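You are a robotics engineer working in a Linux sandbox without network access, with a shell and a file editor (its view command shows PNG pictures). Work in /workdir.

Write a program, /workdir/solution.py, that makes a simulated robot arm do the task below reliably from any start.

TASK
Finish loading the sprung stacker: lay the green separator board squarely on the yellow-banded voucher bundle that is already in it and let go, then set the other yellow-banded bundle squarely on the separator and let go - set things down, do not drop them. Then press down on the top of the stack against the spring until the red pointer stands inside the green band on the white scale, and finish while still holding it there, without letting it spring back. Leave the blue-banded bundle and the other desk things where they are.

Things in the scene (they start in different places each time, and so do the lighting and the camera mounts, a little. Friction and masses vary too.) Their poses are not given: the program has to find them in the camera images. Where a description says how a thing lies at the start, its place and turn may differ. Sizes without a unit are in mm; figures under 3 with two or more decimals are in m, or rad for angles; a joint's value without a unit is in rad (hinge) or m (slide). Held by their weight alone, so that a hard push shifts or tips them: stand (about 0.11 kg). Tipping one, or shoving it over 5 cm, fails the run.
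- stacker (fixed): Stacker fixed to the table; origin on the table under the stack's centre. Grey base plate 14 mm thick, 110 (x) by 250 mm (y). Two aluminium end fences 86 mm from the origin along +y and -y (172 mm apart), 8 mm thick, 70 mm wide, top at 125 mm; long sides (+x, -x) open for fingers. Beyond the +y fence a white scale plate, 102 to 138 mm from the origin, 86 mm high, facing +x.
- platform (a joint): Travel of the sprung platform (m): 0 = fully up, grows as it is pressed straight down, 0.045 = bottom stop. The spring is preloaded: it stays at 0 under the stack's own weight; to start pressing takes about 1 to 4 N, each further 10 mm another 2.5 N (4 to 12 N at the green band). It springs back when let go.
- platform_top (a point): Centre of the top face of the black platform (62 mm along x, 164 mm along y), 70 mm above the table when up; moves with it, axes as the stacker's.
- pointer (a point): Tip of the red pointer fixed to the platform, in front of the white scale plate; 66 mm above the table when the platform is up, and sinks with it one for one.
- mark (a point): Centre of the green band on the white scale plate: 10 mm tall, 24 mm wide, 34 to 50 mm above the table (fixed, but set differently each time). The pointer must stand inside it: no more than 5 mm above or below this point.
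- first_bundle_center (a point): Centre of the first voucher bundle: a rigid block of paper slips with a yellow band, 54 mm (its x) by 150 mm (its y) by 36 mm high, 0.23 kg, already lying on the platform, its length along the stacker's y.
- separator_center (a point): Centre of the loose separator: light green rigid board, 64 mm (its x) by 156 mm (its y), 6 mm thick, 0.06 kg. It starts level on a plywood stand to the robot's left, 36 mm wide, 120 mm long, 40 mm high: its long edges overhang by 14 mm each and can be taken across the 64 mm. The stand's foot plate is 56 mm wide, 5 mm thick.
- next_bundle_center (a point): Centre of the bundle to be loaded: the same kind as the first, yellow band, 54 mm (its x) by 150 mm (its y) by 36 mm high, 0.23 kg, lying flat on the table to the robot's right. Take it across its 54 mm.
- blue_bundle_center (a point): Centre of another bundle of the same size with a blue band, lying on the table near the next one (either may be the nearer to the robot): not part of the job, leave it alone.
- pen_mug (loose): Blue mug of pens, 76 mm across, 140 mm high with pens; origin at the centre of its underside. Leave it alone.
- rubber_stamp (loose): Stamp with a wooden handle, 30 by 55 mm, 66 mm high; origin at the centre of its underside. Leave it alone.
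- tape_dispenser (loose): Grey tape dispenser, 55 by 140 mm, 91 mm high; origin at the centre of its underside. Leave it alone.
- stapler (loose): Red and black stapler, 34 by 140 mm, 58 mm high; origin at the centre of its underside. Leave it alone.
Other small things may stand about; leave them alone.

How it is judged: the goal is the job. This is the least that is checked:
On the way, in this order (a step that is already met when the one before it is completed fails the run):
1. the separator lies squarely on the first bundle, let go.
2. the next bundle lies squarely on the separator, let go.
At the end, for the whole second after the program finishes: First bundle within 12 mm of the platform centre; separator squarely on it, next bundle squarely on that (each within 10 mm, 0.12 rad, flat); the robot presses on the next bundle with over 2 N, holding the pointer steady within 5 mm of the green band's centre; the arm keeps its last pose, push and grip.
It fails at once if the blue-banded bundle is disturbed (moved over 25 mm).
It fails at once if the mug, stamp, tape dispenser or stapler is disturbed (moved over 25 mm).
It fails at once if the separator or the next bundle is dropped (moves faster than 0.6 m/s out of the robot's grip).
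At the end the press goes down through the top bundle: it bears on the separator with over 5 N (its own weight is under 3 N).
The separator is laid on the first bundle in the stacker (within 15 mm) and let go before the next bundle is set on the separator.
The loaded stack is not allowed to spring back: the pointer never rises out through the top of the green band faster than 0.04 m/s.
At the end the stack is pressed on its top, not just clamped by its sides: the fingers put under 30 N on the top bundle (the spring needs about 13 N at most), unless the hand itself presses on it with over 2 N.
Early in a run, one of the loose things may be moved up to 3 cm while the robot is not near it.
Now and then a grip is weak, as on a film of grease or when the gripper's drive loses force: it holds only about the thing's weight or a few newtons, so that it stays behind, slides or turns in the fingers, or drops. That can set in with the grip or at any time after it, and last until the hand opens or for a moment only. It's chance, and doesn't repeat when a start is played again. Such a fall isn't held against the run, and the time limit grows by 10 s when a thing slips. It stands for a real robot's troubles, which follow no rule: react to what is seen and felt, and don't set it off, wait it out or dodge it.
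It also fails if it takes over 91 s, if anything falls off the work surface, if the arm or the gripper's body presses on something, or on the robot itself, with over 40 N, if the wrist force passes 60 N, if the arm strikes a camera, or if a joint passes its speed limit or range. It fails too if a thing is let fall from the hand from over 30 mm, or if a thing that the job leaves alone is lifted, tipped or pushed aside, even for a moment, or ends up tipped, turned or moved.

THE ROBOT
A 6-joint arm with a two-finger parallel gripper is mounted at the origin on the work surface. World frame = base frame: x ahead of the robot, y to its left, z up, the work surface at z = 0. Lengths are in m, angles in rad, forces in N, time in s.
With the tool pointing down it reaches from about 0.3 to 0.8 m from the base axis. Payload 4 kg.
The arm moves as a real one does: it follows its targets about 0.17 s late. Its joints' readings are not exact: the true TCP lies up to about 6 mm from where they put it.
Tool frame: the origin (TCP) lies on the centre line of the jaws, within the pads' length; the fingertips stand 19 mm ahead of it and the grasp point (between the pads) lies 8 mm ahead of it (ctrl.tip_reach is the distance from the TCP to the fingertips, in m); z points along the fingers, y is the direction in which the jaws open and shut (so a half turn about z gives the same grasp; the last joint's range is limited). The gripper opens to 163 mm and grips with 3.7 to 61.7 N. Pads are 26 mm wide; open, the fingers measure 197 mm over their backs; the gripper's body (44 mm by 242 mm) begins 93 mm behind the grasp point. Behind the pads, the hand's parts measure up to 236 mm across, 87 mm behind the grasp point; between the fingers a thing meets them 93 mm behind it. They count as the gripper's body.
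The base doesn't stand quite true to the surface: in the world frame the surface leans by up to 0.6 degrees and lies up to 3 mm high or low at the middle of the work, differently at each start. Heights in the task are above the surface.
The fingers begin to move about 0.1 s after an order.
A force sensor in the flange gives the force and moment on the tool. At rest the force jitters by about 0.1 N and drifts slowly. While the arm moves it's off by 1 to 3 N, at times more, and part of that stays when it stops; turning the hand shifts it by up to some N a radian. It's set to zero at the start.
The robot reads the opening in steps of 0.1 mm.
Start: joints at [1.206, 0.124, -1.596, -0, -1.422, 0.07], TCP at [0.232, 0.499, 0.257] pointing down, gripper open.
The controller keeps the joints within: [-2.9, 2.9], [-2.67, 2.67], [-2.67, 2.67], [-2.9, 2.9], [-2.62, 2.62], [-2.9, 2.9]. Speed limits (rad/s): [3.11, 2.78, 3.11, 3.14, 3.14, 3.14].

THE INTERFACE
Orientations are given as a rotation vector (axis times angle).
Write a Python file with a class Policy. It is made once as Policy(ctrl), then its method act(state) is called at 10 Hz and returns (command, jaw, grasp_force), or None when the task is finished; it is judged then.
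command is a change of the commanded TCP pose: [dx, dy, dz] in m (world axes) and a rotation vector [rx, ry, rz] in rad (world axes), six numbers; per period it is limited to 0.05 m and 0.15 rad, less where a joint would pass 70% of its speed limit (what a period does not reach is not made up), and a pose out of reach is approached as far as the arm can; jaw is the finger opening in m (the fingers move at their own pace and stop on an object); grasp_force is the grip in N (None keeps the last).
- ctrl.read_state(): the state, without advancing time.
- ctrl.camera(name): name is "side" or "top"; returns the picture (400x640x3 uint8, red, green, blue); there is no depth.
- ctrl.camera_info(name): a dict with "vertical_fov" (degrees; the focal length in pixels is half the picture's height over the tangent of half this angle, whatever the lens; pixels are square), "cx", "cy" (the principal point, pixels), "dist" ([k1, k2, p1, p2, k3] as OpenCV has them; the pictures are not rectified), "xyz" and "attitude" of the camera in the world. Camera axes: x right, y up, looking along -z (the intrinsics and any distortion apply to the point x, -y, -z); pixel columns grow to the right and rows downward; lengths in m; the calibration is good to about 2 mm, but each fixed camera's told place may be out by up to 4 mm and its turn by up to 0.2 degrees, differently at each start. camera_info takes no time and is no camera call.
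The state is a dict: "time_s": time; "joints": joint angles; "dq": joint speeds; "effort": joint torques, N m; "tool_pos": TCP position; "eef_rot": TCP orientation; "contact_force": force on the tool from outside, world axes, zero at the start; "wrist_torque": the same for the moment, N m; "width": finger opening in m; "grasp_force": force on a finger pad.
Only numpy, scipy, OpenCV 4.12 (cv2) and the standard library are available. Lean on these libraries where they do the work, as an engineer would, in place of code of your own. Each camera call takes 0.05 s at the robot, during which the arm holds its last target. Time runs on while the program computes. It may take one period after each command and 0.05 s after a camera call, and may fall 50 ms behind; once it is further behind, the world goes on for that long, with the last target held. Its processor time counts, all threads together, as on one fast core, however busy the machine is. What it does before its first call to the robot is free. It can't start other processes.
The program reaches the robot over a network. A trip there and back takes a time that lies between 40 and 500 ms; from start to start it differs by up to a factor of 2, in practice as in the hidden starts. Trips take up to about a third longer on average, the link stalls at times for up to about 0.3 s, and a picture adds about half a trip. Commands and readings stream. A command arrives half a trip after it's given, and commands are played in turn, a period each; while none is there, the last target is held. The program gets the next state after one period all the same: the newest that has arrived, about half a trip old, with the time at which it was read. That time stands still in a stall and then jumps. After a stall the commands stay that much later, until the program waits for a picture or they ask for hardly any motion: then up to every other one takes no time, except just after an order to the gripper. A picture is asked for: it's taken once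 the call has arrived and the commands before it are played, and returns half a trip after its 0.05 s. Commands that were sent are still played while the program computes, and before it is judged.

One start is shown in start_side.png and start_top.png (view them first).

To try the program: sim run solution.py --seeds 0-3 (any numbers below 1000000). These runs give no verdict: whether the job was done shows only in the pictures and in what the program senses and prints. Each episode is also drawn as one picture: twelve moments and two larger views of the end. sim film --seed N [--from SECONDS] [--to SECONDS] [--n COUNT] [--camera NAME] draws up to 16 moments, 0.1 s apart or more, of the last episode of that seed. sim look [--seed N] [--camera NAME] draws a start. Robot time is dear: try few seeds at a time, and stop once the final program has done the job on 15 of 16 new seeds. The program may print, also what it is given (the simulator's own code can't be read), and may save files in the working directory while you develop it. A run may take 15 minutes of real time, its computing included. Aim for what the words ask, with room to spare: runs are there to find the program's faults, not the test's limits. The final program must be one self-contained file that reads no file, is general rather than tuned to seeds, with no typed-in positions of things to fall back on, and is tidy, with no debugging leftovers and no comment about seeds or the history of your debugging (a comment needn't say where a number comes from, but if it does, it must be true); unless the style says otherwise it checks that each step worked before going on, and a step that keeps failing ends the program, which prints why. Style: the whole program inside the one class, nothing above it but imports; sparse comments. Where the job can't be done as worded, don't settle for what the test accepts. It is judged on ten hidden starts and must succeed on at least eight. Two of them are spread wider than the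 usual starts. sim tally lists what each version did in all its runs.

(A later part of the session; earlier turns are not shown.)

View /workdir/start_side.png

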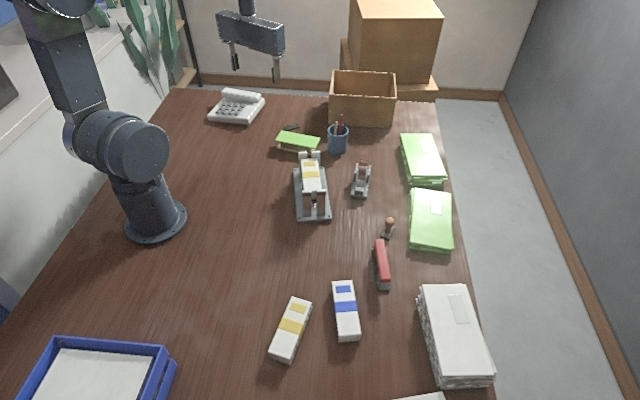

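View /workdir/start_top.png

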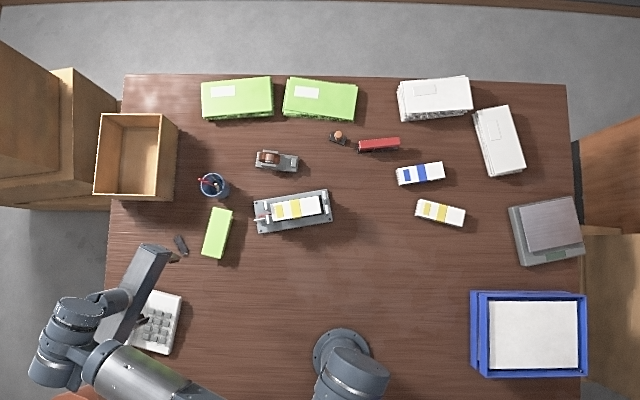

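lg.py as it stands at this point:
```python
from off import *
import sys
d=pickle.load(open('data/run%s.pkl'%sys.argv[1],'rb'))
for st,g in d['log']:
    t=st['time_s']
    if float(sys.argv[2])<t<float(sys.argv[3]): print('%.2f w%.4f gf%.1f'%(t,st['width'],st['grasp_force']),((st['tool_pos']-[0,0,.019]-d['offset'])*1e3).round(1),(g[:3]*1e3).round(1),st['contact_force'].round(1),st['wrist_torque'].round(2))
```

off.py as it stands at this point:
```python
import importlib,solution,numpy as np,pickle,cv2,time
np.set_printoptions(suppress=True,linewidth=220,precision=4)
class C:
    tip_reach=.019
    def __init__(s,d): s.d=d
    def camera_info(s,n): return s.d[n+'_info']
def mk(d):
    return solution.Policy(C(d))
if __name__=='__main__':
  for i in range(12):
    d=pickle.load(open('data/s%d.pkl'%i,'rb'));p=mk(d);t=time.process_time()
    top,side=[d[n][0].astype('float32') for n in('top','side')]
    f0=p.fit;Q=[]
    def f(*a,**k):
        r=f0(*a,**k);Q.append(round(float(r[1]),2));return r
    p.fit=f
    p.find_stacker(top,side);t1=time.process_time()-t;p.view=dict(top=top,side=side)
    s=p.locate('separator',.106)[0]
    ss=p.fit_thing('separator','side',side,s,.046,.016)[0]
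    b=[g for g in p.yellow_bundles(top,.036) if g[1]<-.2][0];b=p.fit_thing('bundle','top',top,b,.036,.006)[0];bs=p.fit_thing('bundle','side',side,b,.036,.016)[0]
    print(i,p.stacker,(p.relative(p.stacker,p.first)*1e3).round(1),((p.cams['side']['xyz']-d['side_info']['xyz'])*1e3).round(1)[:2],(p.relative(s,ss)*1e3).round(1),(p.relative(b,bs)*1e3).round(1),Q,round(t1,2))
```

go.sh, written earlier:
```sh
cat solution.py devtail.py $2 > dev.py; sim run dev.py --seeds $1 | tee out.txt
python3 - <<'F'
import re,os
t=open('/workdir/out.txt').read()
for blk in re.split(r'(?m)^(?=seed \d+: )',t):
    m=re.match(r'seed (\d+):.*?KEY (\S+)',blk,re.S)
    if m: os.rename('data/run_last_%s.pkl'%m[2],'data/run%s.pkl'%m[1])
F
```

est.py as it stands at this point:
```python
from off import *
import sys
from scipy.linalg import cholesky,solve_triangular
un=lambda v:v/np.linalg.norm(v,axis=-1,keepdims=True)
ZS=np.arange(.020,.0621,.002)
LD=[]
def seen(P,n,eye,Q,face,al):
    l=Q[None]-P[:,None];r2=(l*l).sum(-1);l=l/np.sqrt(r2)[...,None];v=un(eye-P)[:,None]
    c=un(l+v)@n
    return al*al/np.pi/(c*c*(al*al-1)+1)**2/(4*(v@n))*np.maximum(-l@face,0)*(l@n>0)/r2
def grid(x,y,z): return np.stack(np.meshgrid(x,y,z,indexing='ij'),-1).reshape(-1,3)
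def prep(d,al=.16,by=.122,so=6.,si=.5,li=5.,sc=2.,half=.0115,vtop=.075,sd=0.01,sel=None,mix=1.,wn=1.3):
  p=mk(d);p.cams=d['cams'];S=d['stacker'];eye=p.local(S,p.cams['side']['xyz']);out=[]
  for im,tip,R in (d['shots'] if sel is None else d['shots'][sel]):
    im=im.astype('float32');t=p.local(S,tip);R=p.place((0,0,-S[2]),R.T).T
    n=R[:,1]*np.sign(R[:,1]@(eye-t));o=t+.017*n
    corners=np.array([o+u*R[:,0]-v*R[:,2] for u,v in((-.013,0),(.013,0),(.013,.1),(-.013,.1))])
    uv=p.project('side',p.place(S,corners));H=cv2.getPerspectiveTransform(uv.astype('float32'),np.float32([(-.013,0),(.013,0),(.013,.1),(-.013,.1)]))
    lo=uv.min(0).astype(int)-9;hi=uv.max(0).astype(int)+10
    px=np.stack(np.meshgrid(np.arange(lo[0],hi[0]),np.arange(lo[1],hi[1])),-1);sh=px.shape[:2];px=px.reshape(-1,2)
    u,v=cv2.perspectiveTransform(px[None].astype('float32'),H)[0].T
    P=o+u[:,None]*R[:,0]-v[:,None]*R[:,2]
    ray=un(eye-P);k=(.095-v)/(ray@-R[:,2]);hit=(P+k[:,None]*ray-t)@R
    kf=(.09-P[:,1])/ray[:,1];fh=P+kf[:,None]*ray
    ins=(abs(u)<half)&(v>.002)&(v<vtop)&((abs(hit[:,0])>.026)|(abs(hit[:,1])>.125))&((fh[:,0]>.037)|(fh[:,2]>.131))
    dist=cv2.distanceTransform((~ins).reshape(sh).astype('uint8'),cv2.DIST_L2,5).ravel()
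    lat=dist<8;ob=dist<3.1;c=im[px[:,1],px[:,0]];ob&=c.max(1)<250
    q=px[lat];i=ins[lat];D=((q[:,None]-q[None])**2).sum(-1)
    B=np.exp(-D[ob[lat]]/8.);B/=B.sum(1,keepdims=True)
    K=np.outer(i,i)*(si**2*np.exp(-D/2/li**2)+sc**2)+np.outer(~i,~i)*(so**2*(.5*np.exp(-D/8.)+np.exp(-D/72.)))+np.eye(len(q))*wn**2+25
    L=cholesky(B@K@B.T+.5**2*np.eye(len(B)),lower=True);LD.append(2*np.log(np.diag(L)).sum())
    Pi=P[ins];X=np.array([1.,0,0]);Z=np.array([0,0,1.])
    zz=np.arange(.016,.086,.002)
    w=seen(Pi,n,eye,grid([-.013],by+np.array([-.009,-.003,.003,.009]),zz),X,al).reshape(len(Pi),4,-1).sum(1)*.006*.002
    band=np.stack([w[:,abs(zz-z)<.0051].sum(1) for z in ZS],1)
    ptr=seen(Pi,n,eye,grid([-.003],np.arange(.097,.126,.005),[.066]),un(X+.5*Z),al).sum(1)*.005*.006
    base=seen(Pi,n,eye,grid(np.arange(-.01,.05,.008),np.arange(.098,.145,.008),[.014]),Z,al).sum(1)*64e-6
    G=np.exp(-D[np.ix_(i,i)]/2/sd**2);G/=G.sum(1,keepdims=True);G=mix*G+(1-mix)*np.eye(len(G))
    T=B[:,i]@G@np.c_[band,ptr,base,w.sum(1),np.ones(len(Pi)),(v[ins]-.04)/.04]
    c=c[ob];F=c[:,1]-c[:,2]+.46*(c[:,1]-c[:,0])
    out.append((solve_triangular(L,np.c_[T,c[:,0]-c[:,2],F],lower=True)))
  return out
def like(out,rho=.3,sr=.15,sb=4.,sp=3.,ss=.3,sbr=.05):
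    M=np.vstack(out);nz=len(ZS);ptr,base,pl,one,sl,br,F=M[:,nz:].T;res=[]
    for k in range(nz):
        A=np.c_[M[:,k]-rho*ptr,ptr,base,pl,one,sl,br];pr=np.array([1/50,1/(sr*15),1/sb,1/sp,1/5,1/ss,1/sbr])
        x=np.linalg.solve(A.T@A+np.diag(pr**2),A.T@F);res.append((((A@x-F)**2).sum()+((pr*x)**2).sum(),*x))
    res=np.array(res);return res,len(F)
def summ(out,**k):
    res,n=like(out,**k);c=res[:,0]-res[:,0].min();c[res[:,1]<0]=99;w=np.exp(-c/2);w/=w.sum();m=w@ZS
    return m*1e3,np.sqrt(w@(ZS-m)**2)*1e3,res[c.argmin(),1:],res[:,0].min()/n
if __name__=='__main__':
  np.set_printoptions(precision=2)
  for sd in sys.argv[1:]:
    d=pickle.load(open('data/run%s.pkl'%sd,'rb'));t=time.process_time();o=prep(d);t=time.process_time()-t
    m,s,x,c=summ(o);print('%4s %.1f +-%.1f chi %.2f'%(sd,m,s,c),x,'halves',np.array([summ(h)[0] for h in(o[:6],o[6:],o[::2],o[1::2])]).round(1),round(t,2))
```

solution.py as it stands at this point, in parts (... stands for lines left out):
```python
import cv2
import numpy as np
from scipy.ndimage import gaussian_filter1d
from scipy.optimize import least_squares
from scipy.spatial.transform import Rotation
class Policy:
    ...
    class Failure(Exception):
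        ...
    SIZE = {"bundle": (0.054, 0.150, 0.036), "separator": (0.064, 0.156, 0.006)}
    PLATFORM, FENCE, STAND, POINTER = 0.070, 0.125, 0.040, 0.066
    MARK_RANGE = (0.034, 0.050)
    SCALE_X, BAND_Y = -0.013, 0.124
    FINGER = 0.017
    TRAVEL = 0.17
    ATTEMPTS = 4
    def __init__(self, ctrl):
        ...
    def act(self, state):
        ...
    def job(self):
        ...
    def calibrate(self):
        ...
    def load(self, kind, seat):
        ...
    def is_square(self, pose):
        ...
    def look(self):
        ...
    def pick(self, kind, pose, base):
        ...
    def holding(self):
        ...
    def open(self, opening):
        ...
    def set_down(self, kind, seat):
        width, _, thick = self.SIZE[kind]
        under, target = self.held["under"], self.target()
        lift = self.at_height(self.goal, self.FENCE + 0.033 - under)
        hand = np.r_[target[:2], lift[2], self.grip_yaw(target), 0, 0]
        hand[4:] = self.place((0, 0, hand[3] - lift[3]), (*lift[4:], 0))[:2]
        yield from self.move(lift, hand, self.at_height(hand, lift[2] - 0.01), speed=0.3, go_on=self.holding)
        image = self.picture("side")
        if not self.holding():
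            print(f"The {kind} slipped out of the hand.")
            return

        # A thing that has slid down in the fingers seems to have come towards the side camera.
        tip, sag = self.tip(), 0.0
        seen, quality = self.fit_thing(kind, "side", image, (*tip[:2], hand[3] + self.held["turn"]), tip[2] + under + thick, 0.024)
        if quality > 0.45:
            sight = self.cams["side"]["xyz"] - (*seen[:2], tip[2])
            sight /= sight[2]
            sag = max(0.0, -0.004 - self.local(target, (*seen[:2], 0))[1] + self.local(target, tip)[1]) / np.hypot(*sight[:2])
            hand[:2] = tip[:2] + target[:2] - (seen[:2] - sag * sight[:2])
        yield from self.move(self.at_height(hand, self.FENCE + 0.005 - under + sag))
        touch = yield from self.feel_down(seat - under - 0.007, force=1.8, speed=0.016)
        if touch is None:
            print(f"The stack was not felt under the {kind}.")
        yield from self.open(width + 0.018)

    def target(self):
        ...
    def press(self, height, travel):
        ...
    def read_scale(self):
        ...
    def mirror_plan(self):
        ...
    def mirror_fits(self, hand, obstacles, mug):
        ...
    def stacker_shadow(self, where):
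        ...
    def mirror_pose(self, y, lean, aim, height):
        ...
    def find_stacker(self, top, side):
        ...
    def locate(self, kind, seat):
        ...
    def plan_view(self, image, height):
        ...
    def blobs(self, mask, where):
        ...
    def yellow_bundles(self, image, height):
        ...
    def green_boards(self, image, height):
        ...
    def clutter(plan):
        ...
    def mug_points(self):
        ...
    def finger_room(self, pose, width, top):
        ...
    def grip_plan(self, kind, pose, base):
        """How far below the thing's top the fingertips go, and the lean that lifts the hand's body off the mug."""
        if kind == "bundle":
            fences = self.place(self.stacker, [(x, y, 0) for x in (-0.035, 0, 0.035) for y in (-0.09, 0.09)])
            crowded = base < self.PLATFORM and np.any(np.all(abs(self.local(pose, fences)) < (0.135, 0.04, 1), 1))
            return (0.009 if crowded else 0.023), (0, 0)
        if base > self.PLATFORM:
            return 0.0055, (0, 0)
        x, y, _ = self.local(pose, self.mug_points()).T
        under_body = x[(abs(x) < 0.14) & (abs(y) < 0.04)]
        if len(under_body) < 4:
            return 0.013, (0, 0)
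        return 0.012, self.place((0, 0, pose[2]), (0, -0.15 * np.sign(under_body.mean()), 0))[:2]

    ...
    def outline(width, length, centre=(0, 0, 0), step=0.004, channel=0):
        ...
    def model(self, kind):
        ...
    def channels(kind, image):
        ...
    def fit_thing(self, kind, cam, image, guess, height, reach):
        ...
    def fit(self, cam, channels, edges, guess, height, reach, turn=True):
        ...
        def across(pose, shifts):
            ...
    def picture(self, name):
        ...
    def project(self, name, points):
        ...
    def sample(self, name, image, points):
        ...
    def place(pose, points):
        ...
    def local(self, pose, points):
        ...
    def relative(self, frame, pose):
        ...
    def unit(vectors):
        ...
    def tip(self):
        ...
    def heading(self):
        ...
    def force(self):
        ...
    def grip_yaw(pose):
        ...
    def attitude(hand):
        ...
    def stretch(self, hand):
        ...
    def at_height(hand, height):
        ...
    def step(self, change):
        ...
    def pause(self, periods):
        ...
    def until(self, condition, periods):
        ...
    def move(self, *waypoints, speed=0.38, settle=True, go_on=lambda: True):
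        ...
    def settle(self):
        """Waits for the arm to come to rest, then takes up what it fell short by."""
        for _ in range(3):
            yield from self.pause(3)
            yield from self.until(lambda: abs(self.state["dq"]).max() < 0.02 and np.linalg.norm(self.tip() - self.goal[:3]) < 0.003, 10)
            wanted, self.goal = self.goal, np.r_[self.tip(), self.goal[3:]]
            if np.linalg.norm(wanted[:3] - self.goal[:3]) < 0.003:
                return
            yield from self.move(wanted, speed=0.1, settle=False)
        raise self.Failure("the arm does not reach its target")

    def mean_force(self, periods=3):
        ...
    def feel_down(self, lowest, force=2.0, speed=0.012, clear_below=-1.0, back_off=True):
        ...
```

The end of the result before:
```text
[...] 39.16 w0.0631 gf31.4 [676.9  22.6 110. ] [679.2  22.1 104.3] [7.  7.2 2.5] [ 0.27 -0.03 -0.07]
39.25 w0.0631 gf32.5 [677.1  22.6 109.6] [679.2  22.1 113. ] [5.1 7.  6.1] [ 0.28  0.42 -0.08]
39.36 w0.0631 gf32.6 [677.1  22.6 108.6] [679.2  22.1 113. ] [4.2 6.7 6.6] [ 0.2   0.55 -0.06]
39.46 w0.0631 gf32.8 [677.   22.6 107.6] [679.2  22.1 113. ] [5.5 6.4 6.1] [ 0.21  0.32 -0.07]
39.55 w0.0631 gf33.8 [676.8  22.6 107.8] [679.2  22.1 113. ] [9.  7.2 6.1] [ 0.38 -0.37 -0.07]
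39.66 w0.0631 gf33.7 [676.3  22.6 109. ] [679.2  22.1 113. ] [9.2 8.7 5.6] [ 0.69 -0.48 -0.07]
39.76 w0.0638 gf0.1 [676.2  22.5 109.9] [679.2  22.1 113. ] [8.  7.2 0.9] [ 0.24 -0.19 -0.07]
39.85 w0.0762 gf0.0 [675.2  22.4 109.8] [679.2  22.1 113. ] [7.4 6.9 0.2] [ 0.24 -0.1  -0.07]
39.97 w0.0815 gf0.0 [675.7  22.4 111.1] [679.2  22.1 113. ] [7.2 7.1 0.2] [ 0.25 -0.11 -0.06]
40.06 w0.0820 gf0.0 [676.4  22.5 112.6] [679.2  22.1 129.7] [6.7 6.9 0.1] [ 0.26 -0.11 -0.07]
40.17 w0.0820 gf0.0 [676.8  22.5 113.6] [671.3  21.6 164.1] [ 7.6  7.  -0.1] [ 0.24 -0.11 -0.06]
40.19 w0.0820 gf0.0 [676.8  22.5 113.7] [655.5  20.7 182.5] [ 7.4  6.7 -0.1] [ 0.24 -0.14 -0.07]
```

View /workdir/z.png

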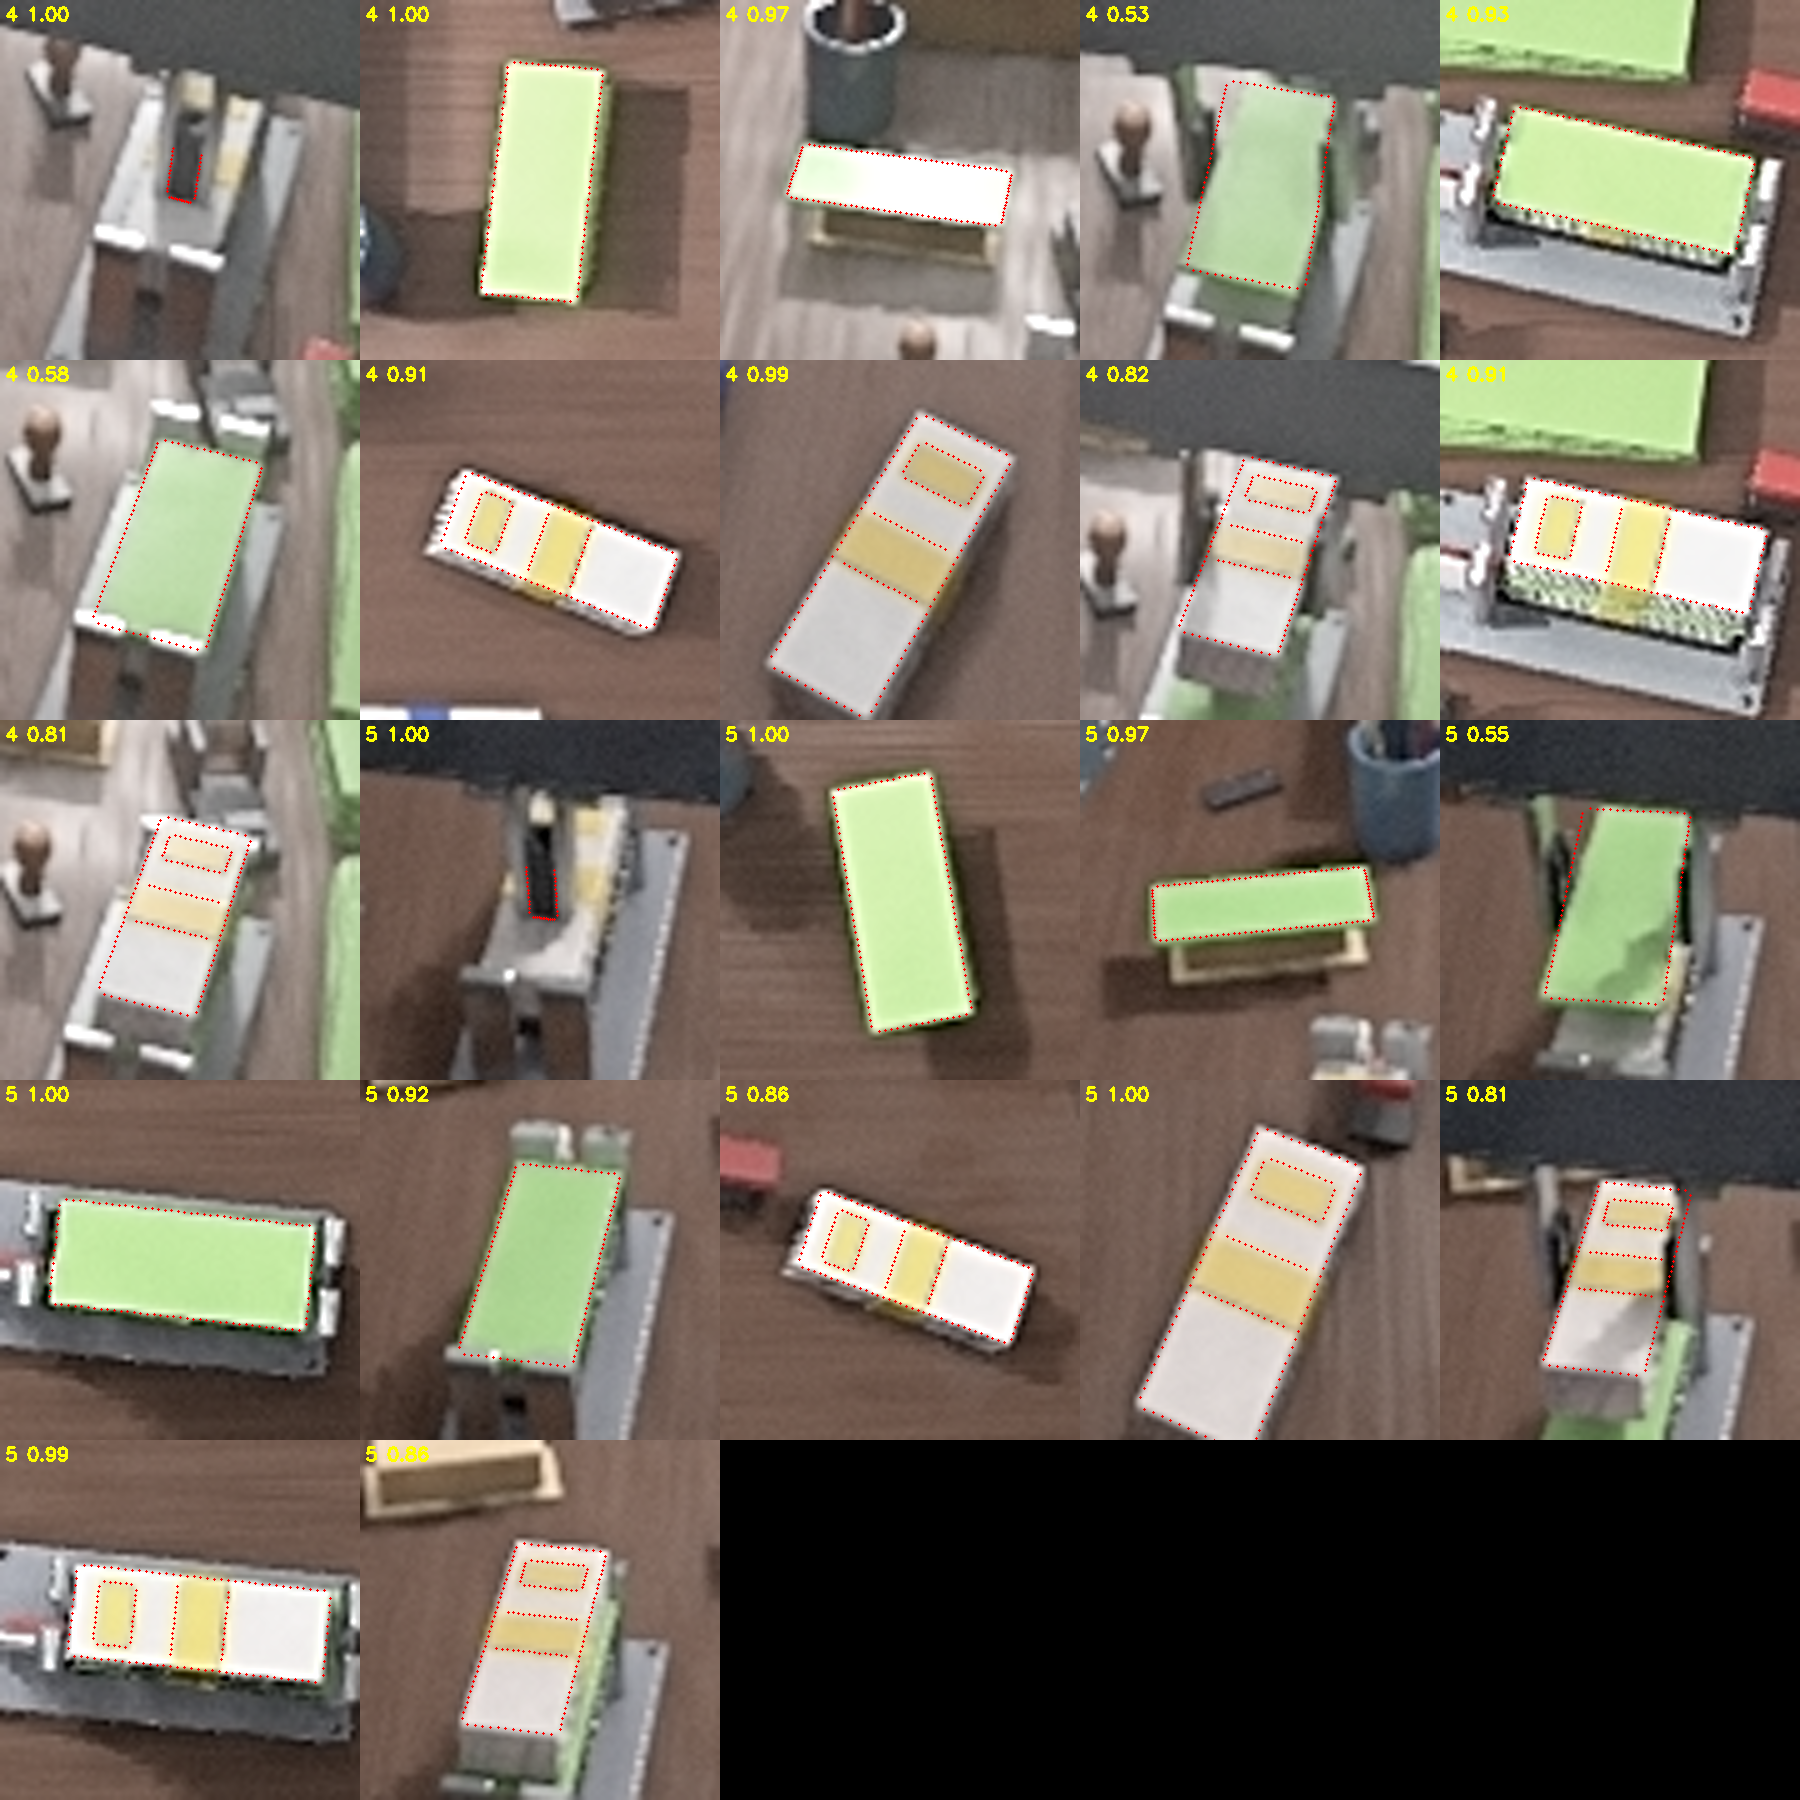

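```bash
cd /workdir; python3 lg.py 5 45.2 46.6;python3 lg.py 5 48.2 52.3; python3 - <<'E'
from off import *
for s in (5,3,1,4):
    d=pickle.load(open('data/run%d.pkl'%s,'rb'));p=mk(d);S=d['stacker']
    print(s,'first',p.relative(S,d['first'])*1e3)
    for n,cam,e,g,h,(pose,q),xyz in d['fits']:
        if n>3 and h>.1: print('  ',cam,round(h,4),(p.relative(S,g)*1e3).round(1),(p.relative(S,pose)*1e3).round(1),q.round(2))
E
```

```text
45.28 w0.0780 gf0.0 [ 588.5 -318.1   12.8] [ 588.5 -319.5   13. ] [ 3.  -7.8 -0.2] [-0.45 -0.18 -0.34]
45.38 w0.0780 gf0.0 [ 588.6 -318.2   12.8] [ 588.5 -319.5   13. ] [ 2.8 -7.8  0.4] [-0.46 -0.17 -0.34]
45.48 w0.0780 gf0.0 [ 588.6 -318.2   12.8] [ 588.5 -319.5   13. ] [ 2.9 -7.8  0.1] [-0.46 -0.17 -0.33]
45.58 w0.0780 gf0.0 [ 588.7 -318.2   12.8] [ 588.5 -319.5   13. ] [ 2.9 -7.7  0.3] [-0.46 -0.17 -0.33]
45.68 w0.0687 gf0.0 [ 588.7 -318.2   12.8] [ 588.5 -319.5   13. ] [ 3.2 -7.8  0.1] [-0.46 -0.17 -0.34]
45.77 w0.0538 gf30.0 [ 588.7 -318.3   12.8] [ 588.5 -319.5   13. ] [ 1.4 -7.   4.5] [-0.28  0.19 -0.39]
45.88 w0.0538 gf30.0 [ 588.8 -318.3   12.8] [ 588.5 -319.5   13. ] [ 1.6 -6.9  3.4] [-0.28  0.15 -0.36]
45.98 w0.0538 gf30.0 [ 588.8 -318.3   12.8] [ 588.5 -319.5   19.6] [ 1.5 -7.3  3.3] [-0.28  0.15 -0.36]
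46.08 w0.0538 gf30.0 [ 588.8 -318.3   12.8] [ 588.5 -319.5   32.7] [ 1.7 -7.2  3.4] [-0.28  0.15 -0.36]
46.18 w0.0538 gf30.0 [ 588.3 -318.1   13.4] [ 588.5 -319.5   52.5] [ 3.8 -7.6 -2.7] [-0.5  -0.25 -0.34]
46.28 w0.0538 gf30.0 [ 585.8 -316.9   19.2] [ 588.5 -319.5   78.8] [ 2.6 -8.2 -3.9] [-0.45 -0.17 -0.33]
46.38 w0.0538 gf30.0 [ 585.3 -316.6   34.3] [ 588.5 -319.5  105.1] [ 2.6 -7.5 -3.5] [-0.47 -0.14 -0.34]
46.48 w0.0538 gf30.0 [ 587.1 -317.5   57.9] [ 588.5 -319.5  131.4] [ 3.  -7.7 -3. ] [-0.47 -0.17 -0.33]
46.58 w0.0538 gf30.0 [ 588.1 -318.    84.4] [ 588.5 -319.5  151.1] [ 3.9 -7.3 -2.6] [-0.48 -0.16 -0.34]
48.27 w0.0538 gf30.0 [479.7  13.4 172.9] [472.9  32.1 160.8] [ 4.1 -7.3 -1.8] [-0.36 -0.2  -0.34]
48.38 w0.0538 gf30.0 [475.7  26.  172.8] [472.9  32.1 160.8] [ 3.1 -7.4 -2.2] [-0.36 -0.17 -0.34]
48.48 w0.0538 gf30.0 [474.9  31.8 169.5] [472.9  32.1 160.8] [ 3.5 -7.1 -2.6] [-0.39 -0.26 -0.35]
48.57 w0.0538 gf30.0 [473.6  32.8 164.6] [472.9  32.1 160.8] [ 3.2 -7.7 -1.9] [-0.42 -0.19 -0.33]
48.68 w0.0538 gf30.0 [472.9  32.7 161.3] [472.9  32.1 160.8] [ 4.1 -7.1 -2.3] [-0.44 -0.23 -0.34]
49.01 w0.0538 gf30.0 [473.3  33.3 160.9] [472.3  36.2 143.7] [ 3.2 -7.7 -2. ] [-0.45 -0.22 -0.33]
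49.12 w0.0538 gf30.0 [473.5  33.5 160.8] [472.3  36.2 143.7] [ 3.4 -7.3 -1.1] [-0.49 -0.19 -0.35]
49.22 w0.0538 gf30.0 [474.8  35.2 155.1] [472.3  36.2 143.7] [ 4.5 -6.8 -1.7] [-0.41 -0.29 -0.33]
49.32 w0.0538 gf30.0 [471.9  36.4 145.3] [472.3  36.2 143.7] [ 3.6 -6.3 -3.3] [-0.42 -0.19 -0.33]
49.41 w0.0538 gf30.0 [470.9  36.8 141.8] [472.3  36.2 143.7] [ 3.6 -7.4 -2.2] [-0.44 -0.2  -0.34]
49.52 w0.0538 gf30.0 [471.6  36.9 141.8] [472.3  36.2 143.7] [ 3.7 -7.5 -2.3] [-0.47 -0.22 -0.34]
49.62 w0.0538 gf30.0 [471.7  36.9 141.7] [471.5  36.9 141.8] [ 3.4 -7.7 -1.9] [-0.46 -0.21 -0.34]
49.72 w0.0538 gf30.0 [471.7  36.9 141.7] [471.5  36.9 141.8] [ 3.2 -7.3 -2.1] [-0.46 -0.21 -0.34]
49.81 w0.0538 gf30.0 [471.8  36.9 141.7] [471.5  36.9 140.2] [ 3.5 -8.  -2.1] [-0.46 -0.21 -0.35]
49.91 w0.0538 gf30.0 [471.8  37.  141.9] [471.5  36.9 138.6] [ 3.4 -7.4 -2.2] [-0.46 -0.2  -0.35]
50.02 w0.0538 gf30.0 [472.4  37.  142. ] [471.5  36.9 137. ] [ 3.6 -7.7 -2. ] [-0.46 -0.19 -0.35]
50.12 w0.0538 gf30.0 [473.3  37.2 142. ] [471.5  36.9 135.4] [ 3.  -7.1 -2.1] [-0.45 -0.21 -0.34]
50.22 w0.0538 gf30.0 [474.3  37.3 142. ] [471.5  36.9 134.3] [ 3.1 -7.6 -1.6] [-0.44 -0.21 -0.34]
50.31 w0.0538 gf30.0 [474.4  37.4 140.8] [471.5  36.9 134.3] [ 3.3 -7.3 -2.1] [-0.45 -0.23 -0.34]
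50.42 w0.0538 gf30.0 [473.4  37.2 137.9] [471.5  36.9 133.1] [ 3.8 -8.  -1.8] [-0.44 -0.23 -0.35]
50.52 w0.0538 gf30.0 [472.8  37.1 136.2] [471.5  36.9 131.5] [ 3.4 -7.  -2.7] [-0.44 -0.21 -0.34]
50.61 w0.0538 gf30.0 [472.9  37.1 135.5] [471.5  36.9 129.9] [ 3.5 -7.5 -2. ] [-0.44 -0.24 -0.35]
50.72 w0.0538 gf30.0 [473.   37.1 134.4] [471.5  36.9 128.3] [ 3.7 -7.3 -2.2] [-0.45 -0.22 -0.34]
50.81 w0.0538 gf30.0 [472.8  37.1 132.8] [471.5  36.9 126.7] [ 3.7 -7.3 -1.8] [-0.46 -0.22 -0.35]
50.92 w0.0538 gf30.0 [472.6  37.1 130.9] [471.5  36.9 125.1] [ 3.8 -7.1 -2.4] [-0.43 -0.21 -0.33]
51.01 w0.0538 gf30.0 [472.6  37.1 129.4] [471.5  36.9 123.5] [ 3.5 -7.2 -1.9] [-0.42 -0.22 -0.33]
51.12 w0.0538 gf30.0 [472.7  37.1 128.1] [471.5  36.9 121.9] [ 1.8 -7.8  3.4] [-0.56  0.07 -0.36]
51.20 w0.0538 gf30.0 [472.9  37.1 126.9] [471.5  36.9 130.7] [ 1.8 -7.8  3.6] [-0.55  0.08 -0.35]
51.31 w0.0538 gf30.0 [472.8  37.1 125.1] [471.5  36.9 130.7] [ 2.8 -6.8  3.2] [-0.36 -0.21 -0.36]
51.41 w0.0538 gf30.0 [472.7  37.1 125.1] [471.5  36.9 130.7] [ 5.8 -6.8  3.1] [-0.49 -0.81 -0.33]
51.52 w0.0538 gf30.0 [471.1  36.8 127.3] [471.5  36.9 130.7] [ 5.  -7.2  1.8] [-0.51 -0.62 -0.33]
51.62 w0.0538 gf30.0 [471.3  36.9 129.7] [471.5  36.9 130.7] [ 3.4 -6.7 -2. ] [-0.44 -0.19 -0.34]
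51.72 w0.0631 gf0.0 [471.8  37.  130.7] [471.5  36.9 130.7] [ 3.6 -7.4  0.2] [-0.45 -0.23 -0.34]
51.82 w0.0709 gf0.0 [472.1  37.  131.2] [471.5  36.9 130.7] [ 3.5 -7.3 -0.6] [-0.43 -0.21 -0.33]
51.91 w0.0719 gf0.0 [472.3  37.  131.5] [471.5  36.9 143.1] [ 3.4 -7.4 -0.2] [-0.44 -0.2  -0.33]
52.02 w0.0720 gf0.0 [472.3  37.  131.9] [467.6  36.1 168.6] [ 3.9 -7.  -0.8] [-0.43 -0.22 -0.32]
52.11 w0.0720 gf0.0 [471.2  36.9 135.6] [459.8  34.4 182.7] [ 3.  -7.1 -1.2] [-0.45 -0.22 -0.33]
52.20 w0.0720 gf0.0 [469.6  36.6 148.1] [448.1  31.9 185.5] [ 3.9 -7.1 -1.4] [-0.46 -0.22 -0.35]
5 first [-3.2436  3.2903 -8.2671]
   side 0.1529 [-3.7  2.  -4.1] [-7.4  4.7 81.8] 0.55
   top 0.112 [-0.7 -2.6 -5.3] [-0.1 -2.  -8.7] 1.0
   side 0.112 [-0.1 -2.  -8.7] [-0.6 -4.4 -2.7] 0.92
   side 0.1841 [ 0.2 -0.2 -4.3] [ 1.5 -5.1  3.8] 0.81
   top 0.148 [ -0.9   4.1 -15.5] [-0.3  4.3 -7.1] 0.99
   side 0.148 [-0.3  4.3 -7.1] [-1.3  4.4 -0.8] 0.86
3 first [ 2.8951 -2.9989  5.5197]
   side 0.1533 [ 2.3 -1.6  2.8] [ 2.8 -5.2 11.8] 0.87
   top 0.112 [-0.3 -6.1 16.7] [ 0.9 -4.9  0.1] 1.0
   side 0.112 [ 0.9 -4.9  0.1] [ 0.5 -4.6 -7.4] 0.79
   side 0.1827 [-0.1 -3.3  0. ] [-0.5 -3.5 -8.6] 0.86
   top 0.148 [ -2.9  -0.8 -68.6] [ 0.1 -0.2  8.1] 0.89
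   side 0.148 [ 0.1 -0.2  8.1] [-0.1  0.3  1.6] 0.92
1 first [ 0.0325 -2.7349  3.4496]
   side 0.1537 [-0.4 -1.2  1.7] [  2.2  -3.4 -14.3] 0.82
   top 0.112 [-3.9 -3.7 -2.9] [-2.  -2.9 -3. ] 0.91
   side 0.112 [-2.  -2.9 -3. ] [-4.  -2.7 -1. ] 0.89
   side 0.1835 [-2.5 -2.  -1.5] [ -1.3   0.7 -14.6] 0.8
   top 0.148 [ -6.8  -4.1 -53.7] [-3.4 -4.3 -3.8] 0.94
   side 0.148 [-3.4 -4.3 -3.8] [-3.9 -3.1 -6.5] 0.98
4 first [ 2.1164  0.4507 -2.5813]
   side 0.1532 [ 1.5  0.  -1.3] [ -3.9  -1.3 105.9] 0.53
   top 0.112 [ 3.6 -2.5  6.6] [ 5.3 -2.5 -0.3] 0.93
   side 0.112 [ 5.3 -2.5 -0.3] [ 4.8 -2.3 -0.9] 0.58
   side 0.1833 [ 4.6 -1.7 -0.2] [ 4.4  1.5 -8.9] 0.82
   top 0.148 [  -5.7   -3.4 -214.8] [ 4.8 -3.5 -5.5] 0.91
   side 0.148 [ 4.8 -3.5 -5.5] [ 5.  -2.9  2.1] 0.81
```

```bash
cd /workdir; cat > inhand.py <<'E'
from off import *
from scipy.spatial.transform import Rotation
import sys
R=[]
for s in sys.argv[1:]:
    d=pickle.load(open('data/run%s.pkl'%s,'rb'));p=mk(d);S=d['stacker'];p.offset=d['offset'];F=[f for f in d['fits'] if f[0]>3]
    for i,(n,cam,e,g,h,(pose,q),xyz) in enumerate(F):
        if cam=='side' and h>.14 and F[i-1][1]=='side' or cam=='side' and h>.14 and F[i-1][4]<.1:
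            t0=d['pics'][n-1][2]['time_s'];L=[st for st,_ in d['log'] if st['time_s']>t0];w=L[0]['width']
            k=[j for j,st in enumerate(L) if st['width']>w+.003]
            if not k or i+1>=len(F) or F[i+1][4]<.1: continue
            p.state=L[k[0]-1];tip=p.tip();fin=F[i+1][5][0]
            true=(p.relative(S,fin)-p.relative(S,tip))[:2]*1e3;seen=(p.relative(S,pose)-p.relative(S,g))[:2]*1e3
            print(s,'sep' if h<.17 else 'bun','true',true.round(1),'seen',seen.round(1),q.round(2));R.append(np.r_[true,seen,h<.17])
R=np.array(R);print('rms true',np.sqrt((R[:,:2]**2).mean(0)),'rms true-seen',np.sqrt(((R[:,:2]-R[:,2:4])**2).mean(0)))
for k in (0,1): print('mean',k,R[R[:,4]==k].mean(0))
for w in(0,.3,.5,.7,1): print(w,np.sqrt(((R[:,:2]-w*R[:,2:4])**2).mean(0)),abs(R[:,:2]-w*R[:,2:4]).max(0))
E
python3 inhand.py 1o 3o 8o 6 2 11 4 5 3 1
```

```text
1o sep true [ 2.9 -1.1] seen [ 3.1 -2.2] 0.79
1o bun true [ 1.9 -1.2] seen [2.3 3.3] 0.8
3o sep true [ 0.4 -2.5] seen [ 1.2 -1.9] 0.89
3o bun true [0.4 0.3] seen [ 1.  -0.3] 0.82
8o sep true [ 1.  -0.9] seen [ 0.5 -1.2] 0.77
8o bun true [1.4 0.1] seen [0.4 1.5] 0.86
6 sep true [-0.  -4.1] seen [-0.9 -1.9] 0.91
6 bun true [0.8 3.4] seen [-0.4  6.9] 0.92
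2 sep true [ 2.  -1.8] seen [0.4 1. ] 0.81
2 bun true [2.1 0.6] seen [ 1.5 -2.7] 0.8
11 sep true [ 0.1 -3.2] seen [ 0.6 -3.8] 0.64
11 bun true [ 0.2 -0.1] seen [0.2 0.2] 0.82
4 sep true [-1.7 -2.6] seen [-5.3 -1.4] 0.53
4 bun true [0.5 0.8] seen [-0.2  3.3] 0.82
5 sep true [0.7 0.5] seen [-3.8  2.8] 0.55
5 bun true [1.9 1. ] seen [ 1.3 -4.9] 0.81
3 sep true [ 0.6 -5.9] seen [ 0.5 -3.6] 0.87
3 bun true [-0.1  1.3] seen [-0.4 -0.2] 0.86
1 sep true [ 2.4 -2.1] seen [ 2.6 -2.2] 0.82
1 bun true [ 1.2 -1.1] seen [1.2 2.7] 0.8
rms true [1.3864 2.2739] rms true-seen [1.4487 2.5612]
mean 0 [1.0193 0.5099 0.6801 0.9772 0.    ]
mean 1 [ 0.8331 -2.3825 -0.1007 -1.4428  1.    ]
0 [1.3864 2.2739] [2.9358 5.8718]
0.3 [1.0945 1.957 ] [2.0097 4.7822]
0.5 [1.0417 1.9424] [2.5806 4.0557]
0.7 [1.1263 2.0942] [3.3311 4.4582]
1 [1.4487 2.5612] [4.4569 5.9383]
```

```bash
cd /workdir; python3 - <<'E'
t=open('solution.py').read()
def rep(a,b):
    global t
    assert a in t,a
    t=t.replace(a,b)
a=t.index("        # A thing that has slid");b=t.index("        touch = yield from self.feel_down(seat")
t=t[:a]+'''        # The side camera confuses "lower" with "nearer", so its word on where the thing sits in the
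        # fingers counts only in part, and a large shift towards it means that the thing has slid down.
        guess = np.r_[self.tip()[:2], hand[3] + self.held["turn"]]
        seen, quality = self.fit_thing(kind, "side", image, guess, self.tip()[2] + under + thick, 0.024)
        shift = self.relative(target, seen) - self.relative(target, guess)
        sag = max(0.0, -shift[1]) if quality > 0.45 else 0.0
        if quality > 0.6 and sag < 0.008:
            trust = (0.5, 0.7 if kind == "separator" else 0.3, 0)
            hand[:2] = self.place(target, -np.clip(shift * trust, -0.005, 0.005))[:2]
        yield from self.move(self.at_height(hand, self.FENCE + 0.005 - under + sag))
'''+t[b:]
rep('''        hand = np.r_[target[:2], lift[2], self.grip_yaw(target), 0, 0]
        hand[4:] = self.place((0, 0, hand[3] - lift[3]), (*lift[4:], 0))[:2]
''','''        hand = np.r_[target[:2], lift[2], self.grip_yaw(target)]
''')
rep("return 0.012, self.place((0, 0, pose[2]), (0, -0.15 *","return 0.008, self.place((0, 0, pose[2]), (0, -0.07 *")
rep("            if np.linalg.norm(wanted[:3] - self.goal[:3]) < 0.003:\n                return\n","            if np.linalg.norm(wanted[:3] - self.goal[:3]) < 0.003:\n                self.goal[:2] = wanted[:2]\n                return\n")
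open('solution.py','w').write(t)
E
bash go.sh 0,7,8,9,10,12,13,14 | grep -E "seed .*(ran|stop)|SQUARE|Hold|Stop|The |No room|finger|Error|peaks"; python3 pool.py 0 7 8 9 10 12 13 14 2>/dev/null
```

View /workdir/z.png

```text
seed 0: ran (65.03 s, 0.58 s of it while the program computed)
  peaks (forces smoothed over 0.04 s; joint_speed as a share of its limit): {'wrist_N': 9.11, 'joint_speed': 0.4}
       SQUARE [ 0.1 -3.1  9.3]
       SQUARE [ 0.4  1.7 -3.6]
    Holding the stack 24.0 mm down with 8.1 N.
seed 7: ran (66.28 s, 0.7 s of it while the program computed)
  peaks (forces smoothed over 0.04 s; joint_speed as a share of its limit): {'wrist_N': 8.89, 'joint_speed': 0.42}
       SQUARE [ 0.2 -1.6 -2.9]
       SQUARE [ 0.5 -0.6  0.5]
    Holding the stack 24.0 mm down with 9.0 N.
seed 8: ran (62.73 s, 0.64 s of it while the program computed)
  peaks (forces smoothed over 0.04 s; joint_speed as a share of its limit): {'wrist_N': 8.43, 'joint_speed': 0.44}
       SQUARE [-1.1 -2.  -3.6]
       SQUARE [-1.   1.3 -4.6]
    Holding the stack 24.0 mm down with 8.2 N.
seed 9: ran (58.97 s, 0.72 s of it while the program computed)
  peaks (forces smoothed over 0.04 s; joint_speed as a share of its limit): {'wrist_N': 8.78, 'joint_speed': 0.44}
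       SQUARE [-0.4 -0.3  5.2]
       SQUARE [-0.3  0.8  6.2]
    Holding the stack 24.0 mm down with 9.1 N.
seed 10: ran (63.01 s, 0.79 s of it while the program computed)
  peaks (forces smoothed over 0.04 s; joint_speed as a share of its limit): {'wrist_N': 9.03, 'joint_speed': 0.39}
       SQUARE [ 0.3 -0.9 -2.5]
       SQUARE [ 0.4  0.1 -5.2]
    Holding the stack 24.0 mm down with 8.3 N.
seed 12: ran (66.98 s, 0.48 s of it while the program computed)
  peaks (forces smoothed over 0.04 s; joint_speed as a share of its limit): {'wrist_N': 8.26, 'joint_speed': 0.47}
       SQUARE [ 0.3 -1.5 -8.9]
       SQUARE [-1.2  0.5 -5.6]
    Holding the stack 24.0 mm down with 8.2 N.
seed 13: ran (63.18 s, 0.57 s of it while the program computed)
  peaks (forces smoothed over 0.04 s; joint_speed as a share of its limit): {'wrist_N': 8.53, 'joint_speed': 0.4}
       SQUARE [ 1.1 -2.2 -9.4]
       SQUARE [-0.4 -0.4  6.5]
    Holding the stack 24.0 mm down with 8.1 N.
seed 14: ran (60.59 s, 0.62 s of it while the program computed)
  peaks (forces smoothed over 0.04 s; joint_speed as a share of its limit): {'wrist_N': 8.79, 'joint_speed': 0.4}
       SQUARE [-0.7 -2.2  3.7]
       SQUARE [-1.2  1.   2.8]
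    Holding the stack 24.0 mm down with 8.9 N.
```

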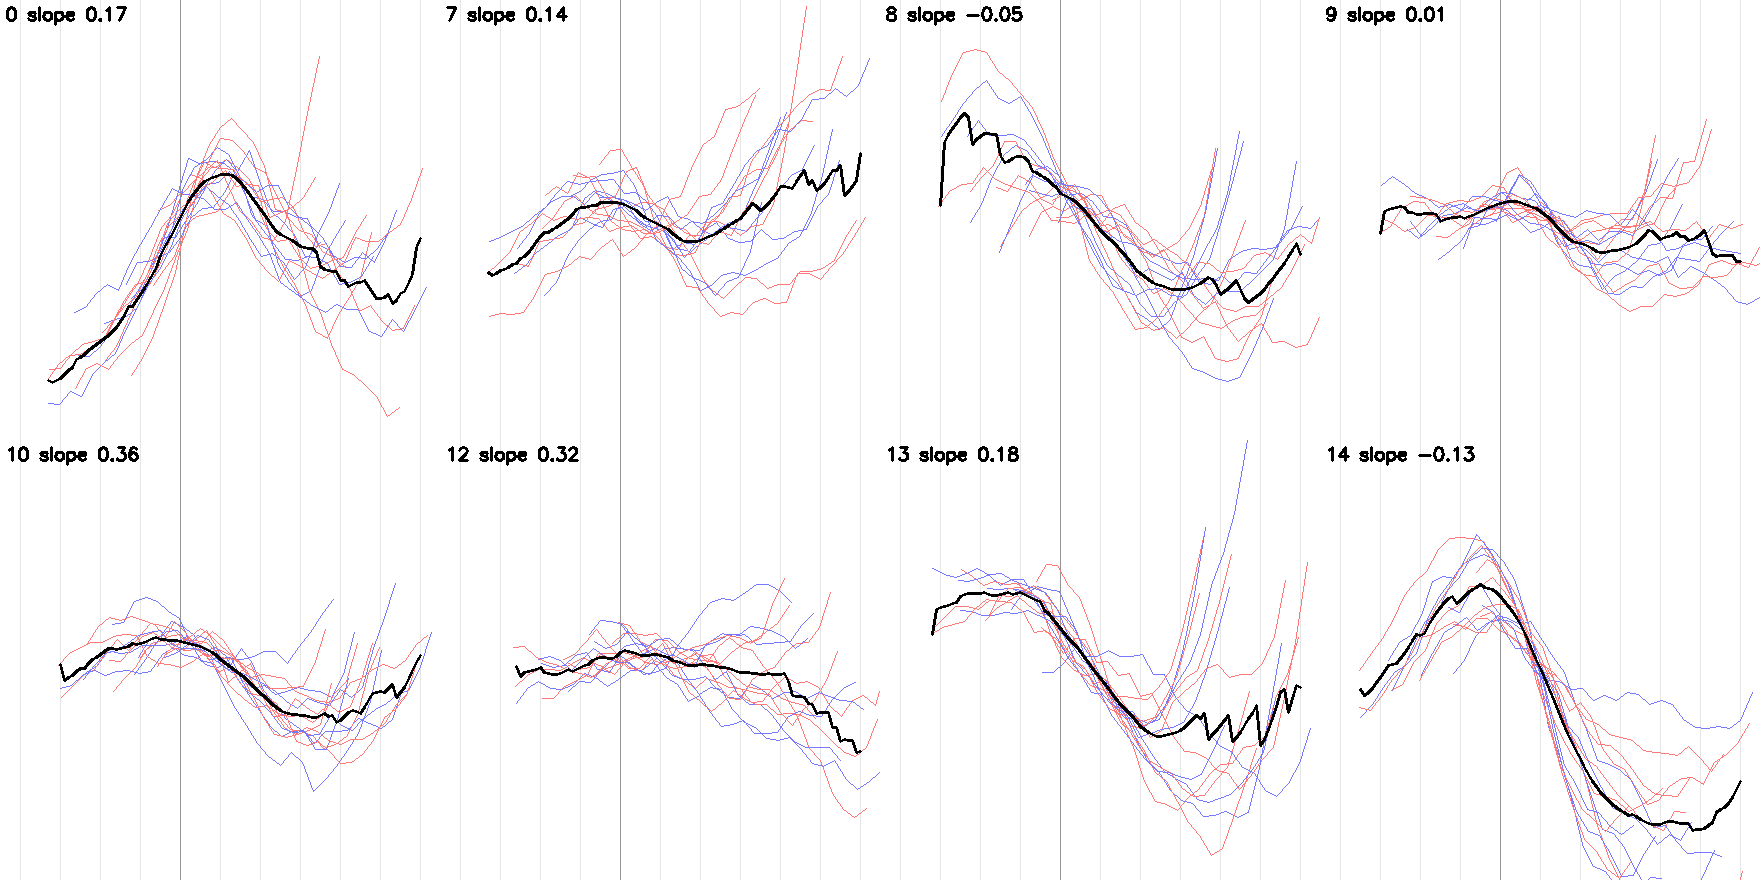

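```bash
cd /workdir; export OMP_NUM_THREADS=1 OPENBLAS_NUM_THREADS=1; python3 - <<'E'
t=open('est.py').read()
t=t.replace("mix=1.,wn=1.3):","mix=1.,wn=1.3,sn=.3,lo1=2.,pz=.066,px_=-.003,kb=.46,blur=2.,w2=1.):").replace(".5**2*np.eye(len(B))","sn**2*np.eye(len(B))").replace("(.5*np.exp(-D/8.)+np.exp(-D/72.))","(.5*np.exp(-D/2/lo1**2)+w2*np.exp(-D/72.))").replace("[.066])","[pz])").replace("grid([-.003]","grid([px_]").replace("+.46*(c","+kb*(c").replace("]]/8.)","]]/2/blur**2)")
t=t.replace("c[:,0]-c[:,2],F]","c[:,0]-c[:,2],B@(im[q[:,1],q[:,0]].mean(1)),F]")
t=t.replace("sbr=.05):","sbr=.1,sl_=.02,sa=15.,a0=20.):").replace("sl,br,F=","sl,br,lum,F=").replace("one,sl,br];pr=np.array([1/50,","one,sl,br,lum];pr=np.array([1/sa,").replace("1/sbr])","1/sbr,1/sl_])")
t=t.replace("        x=np.linalg.solve(A.T@A+np.diag(pr**2),A.T@F);res.append((((A@x-F)**2).sum()+((pr*x)**2).sum(),*x))","        Fk=F-a0*A[:,0];N=A.T@A+np.diag(pr**2);x=np.linalg.solve(N,A.T@Fk);c=((A@x-Fk)**2).sum()+((pr*x)**2).sum()+np.linalg.slogdet(N)[1]-2*np.log(pr).sum();x[0]+=a0;res.append((c,*x))")
open('est.py','w').write(t)
E
cat > tune.py <<'E'
from est import *
from multiprocessing import Pool
np.set_printoptions(precision=1)
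N='0,1,2,3,4,5,6,7,8,9,10,11,12,13,14'.split(',');D=[pickle.load(open('data/run%s.pkl'%s,'rb')) for s in N]
for d in D: d.pop('pics');d.pop('log')
def g(a):
    i,k=a;LD.clear();o=prep(D[i],**k);c=like(o)[0][:,0];m=summ(o)
    return c.min()-2*np.log(np.exp(-(c-c.min())/2).sum())+sum(LD),m[0],m[1],m[2][0]
if __name__=='__main__':
  P=Pool(4)
  def f(k): return np.array(P.map(g,[(i,k) for i in range(len(D))]))
  k=dict(by=.119,al=.11,sd=2.5,sc=1.,si=.7,li=4,wn=.8,sn=.3,so=6.,lo1=2.,blur=2.,pz=.066)
  best=f(k);print(best[:,0].sum(),best[:,1])
  for rnd in range(2):
    for n,st in dict(sn=1.1,wn=1.6,so=1.3,lo1=1.3,si=1.4,li=1.3,sc=1.8,sd=1.35,al=1.3,by=1.025,pz=1.04).items():
      for s in(st,1/st):
        moved=False
        while True:
          k2=dict(k);k2[n]*=s;r=f(k2)
          if r[:,0].sum()<best[:,0].sum()-1:k,best,moved=k2,r,True
          else:break
        if moved:break
      print(n,round(k[n],4),round(best[:,0].sum()),best[:,1],flush=True)
  print(k);print(best[:,2]);print(best[:,3])
E
time python3 tune.py
```

```text
-40272.261904058214 [50.  46.3 40.  40.  36.5 45.5 46.  32.2 33.  43.  43.5 33.2 52.3 33.6 37.8]
sn 0.3 -40272 [50.  46.3 40.  40.  36.5 45.5 46.  32.2 33.  43.  43.5 33.2 52.3 33.6 37.8]
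wn 3.2768 -40620 [49.3 43.2 39.5 38.3 36.3 45.1 41.3 30.7 31.1 42.8 42.5 32.8 51.2 33.  36.9]
so 4.6154 -40629 [49.3 43.8 39.5 37.7 36.1 45.1 40.7 30.6 31.3 43.2 42.6 32.7 51.1 32.9 36.8]
lo1 2.0 -40629 [49.3 43.8 39.5 37.7 36.1 45.1 40.7 30.6 31.3 43.2 42.6 32.7 51.1 32.9 36.8]
si 0.98 -40698 [49.3 44.1 39.4 36.5 35.6 45.  41.7 30.3 31.  43.  42.7 32.6 49.9 32.7 36.8]
li 4 -40698 [49.3 44.1 39.4 36.5 35.6 45.  41.7 30.3 31.  43.  42.7 32.6 49.9 32.7 36.8]
sc 0.1715 -40723 [49.3 44.1 39.4 36.5 35.6 45.  42.1 30.3 31.  43.1 42.7 32.6 49.9 32.6 36.8]
sd 3.375 -40762 [48.6 42.  39.6 38.2 37.2 45.5 42.8 30.7 31.1 43.4 42.4 32.5 51.  32.1 36.3]
al 0.11 -40762 [48.6 42.  39.6 38.2 37.2 45.5 42.8 30.7 31.1 43.4 42.4 32.5 51.  32.1 36.3]
by 0.119 -40762 [48.6 42.  39.6 38.2 37.2 45.5 42.8 30.7 31.1 43.4 42.4 32.5 51.  32.1 36.3]
pz 0.0714 -40767 [48.5 40.9 39.1 37.4 36.7 45.2 42.3 30.6 30.4 43.  41.9 32.  50.9 31.6 35.7]
sn 0.3 -40767 [48.5 40.9 39.1 37.4 36.7 45.2 42.3 30.6 30.4 43.  41.9 32.  50.9 31.6 35.7]
wn 3.2768 -40767 [48.5 40.9 39.1 37.4 36.7 45.2 42.3 30.6 30.4 43.  41.9 32.  50.9 31.6 35.7]
so 4.6154 -40767 [48.5 40.9 39.1 37.4 36.7 45.2 42.3 30.6 30.4 43.  41.9 32.  50.9 31.6 35.7]
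lo1 2.0 -40767 [48.5 40.9 39.1 37.4 36.7 45.2 42.3 30.6 30.4 43.  41.9 32.  50.9 31.6 35.7]
si 0.98 -40767 [48.5 40.9 39.1 37.4 36.7 45.2 42.3 30.6 30.4 43.  41.9 32.  50.9 31.6 35.7]
li 4 -40767 [48.5 40.9 39.1 37.4 36.7 45.2 42.3 30.6 30.4 43.  41.9 32.  50.9 31.6 35.7]
sc 0.1715 -40767 [48.5 40.9 39.1 37.4 36.7 45.2 42.3 30.6 30.4 43.  41.9 32.  50.9 31.6 35.7]
sd 3.375 -40767 [48.5 40.9 39.1 37.4 36.7 45.2 42.3 30.6 30.4 43.  41.9 32.  50.9 31.6 35.7]
al 0.11 -40767 [48.5 40.9 39.1 37.4 36.7 45.2 42.3 30.6 30.4 43.  41.9 32.  50.9 31.6 35.7]
by 0.119 -40767 [48.5 40.9 39.1 37.4 36.7 45.2 42.3 30.6 30.4 43.  41.9 32.  50.9 31.6 35.7]
pz 0.0714 -40767 [48.5 40.9 39.1 37.4 36.7 45.2 42.3 30.6 30.4 43.  41.9 32.  50.9 31.6 35.7]
{'by': 0.119, 'al': 0.11, 'sd': 3.375, 'sc': 0.1714677640603567, 'si': 0.9799999999999999, 'li': 4, 'wn': 3.276800000000001, 'sn': 0.3, 'so': 4.615384615384615, 'lo1': 2.0, 'blur': 2.0, 'pz': 0.07138560000000001}
[1.  7.5 1.3 4.  3.6 1.2 9.2 3.3 3.2 2.7 2.1 2.1 7.6 2.3 1.3]
[36.1 16.9 34.3 18.8 15.3 33.8 11.3 15.6 26.5 16.6 20.5 21.8  5.9 25.8 41. ]

real	2m29.950s
user	8m31.675s
sys	0m21.677s
```

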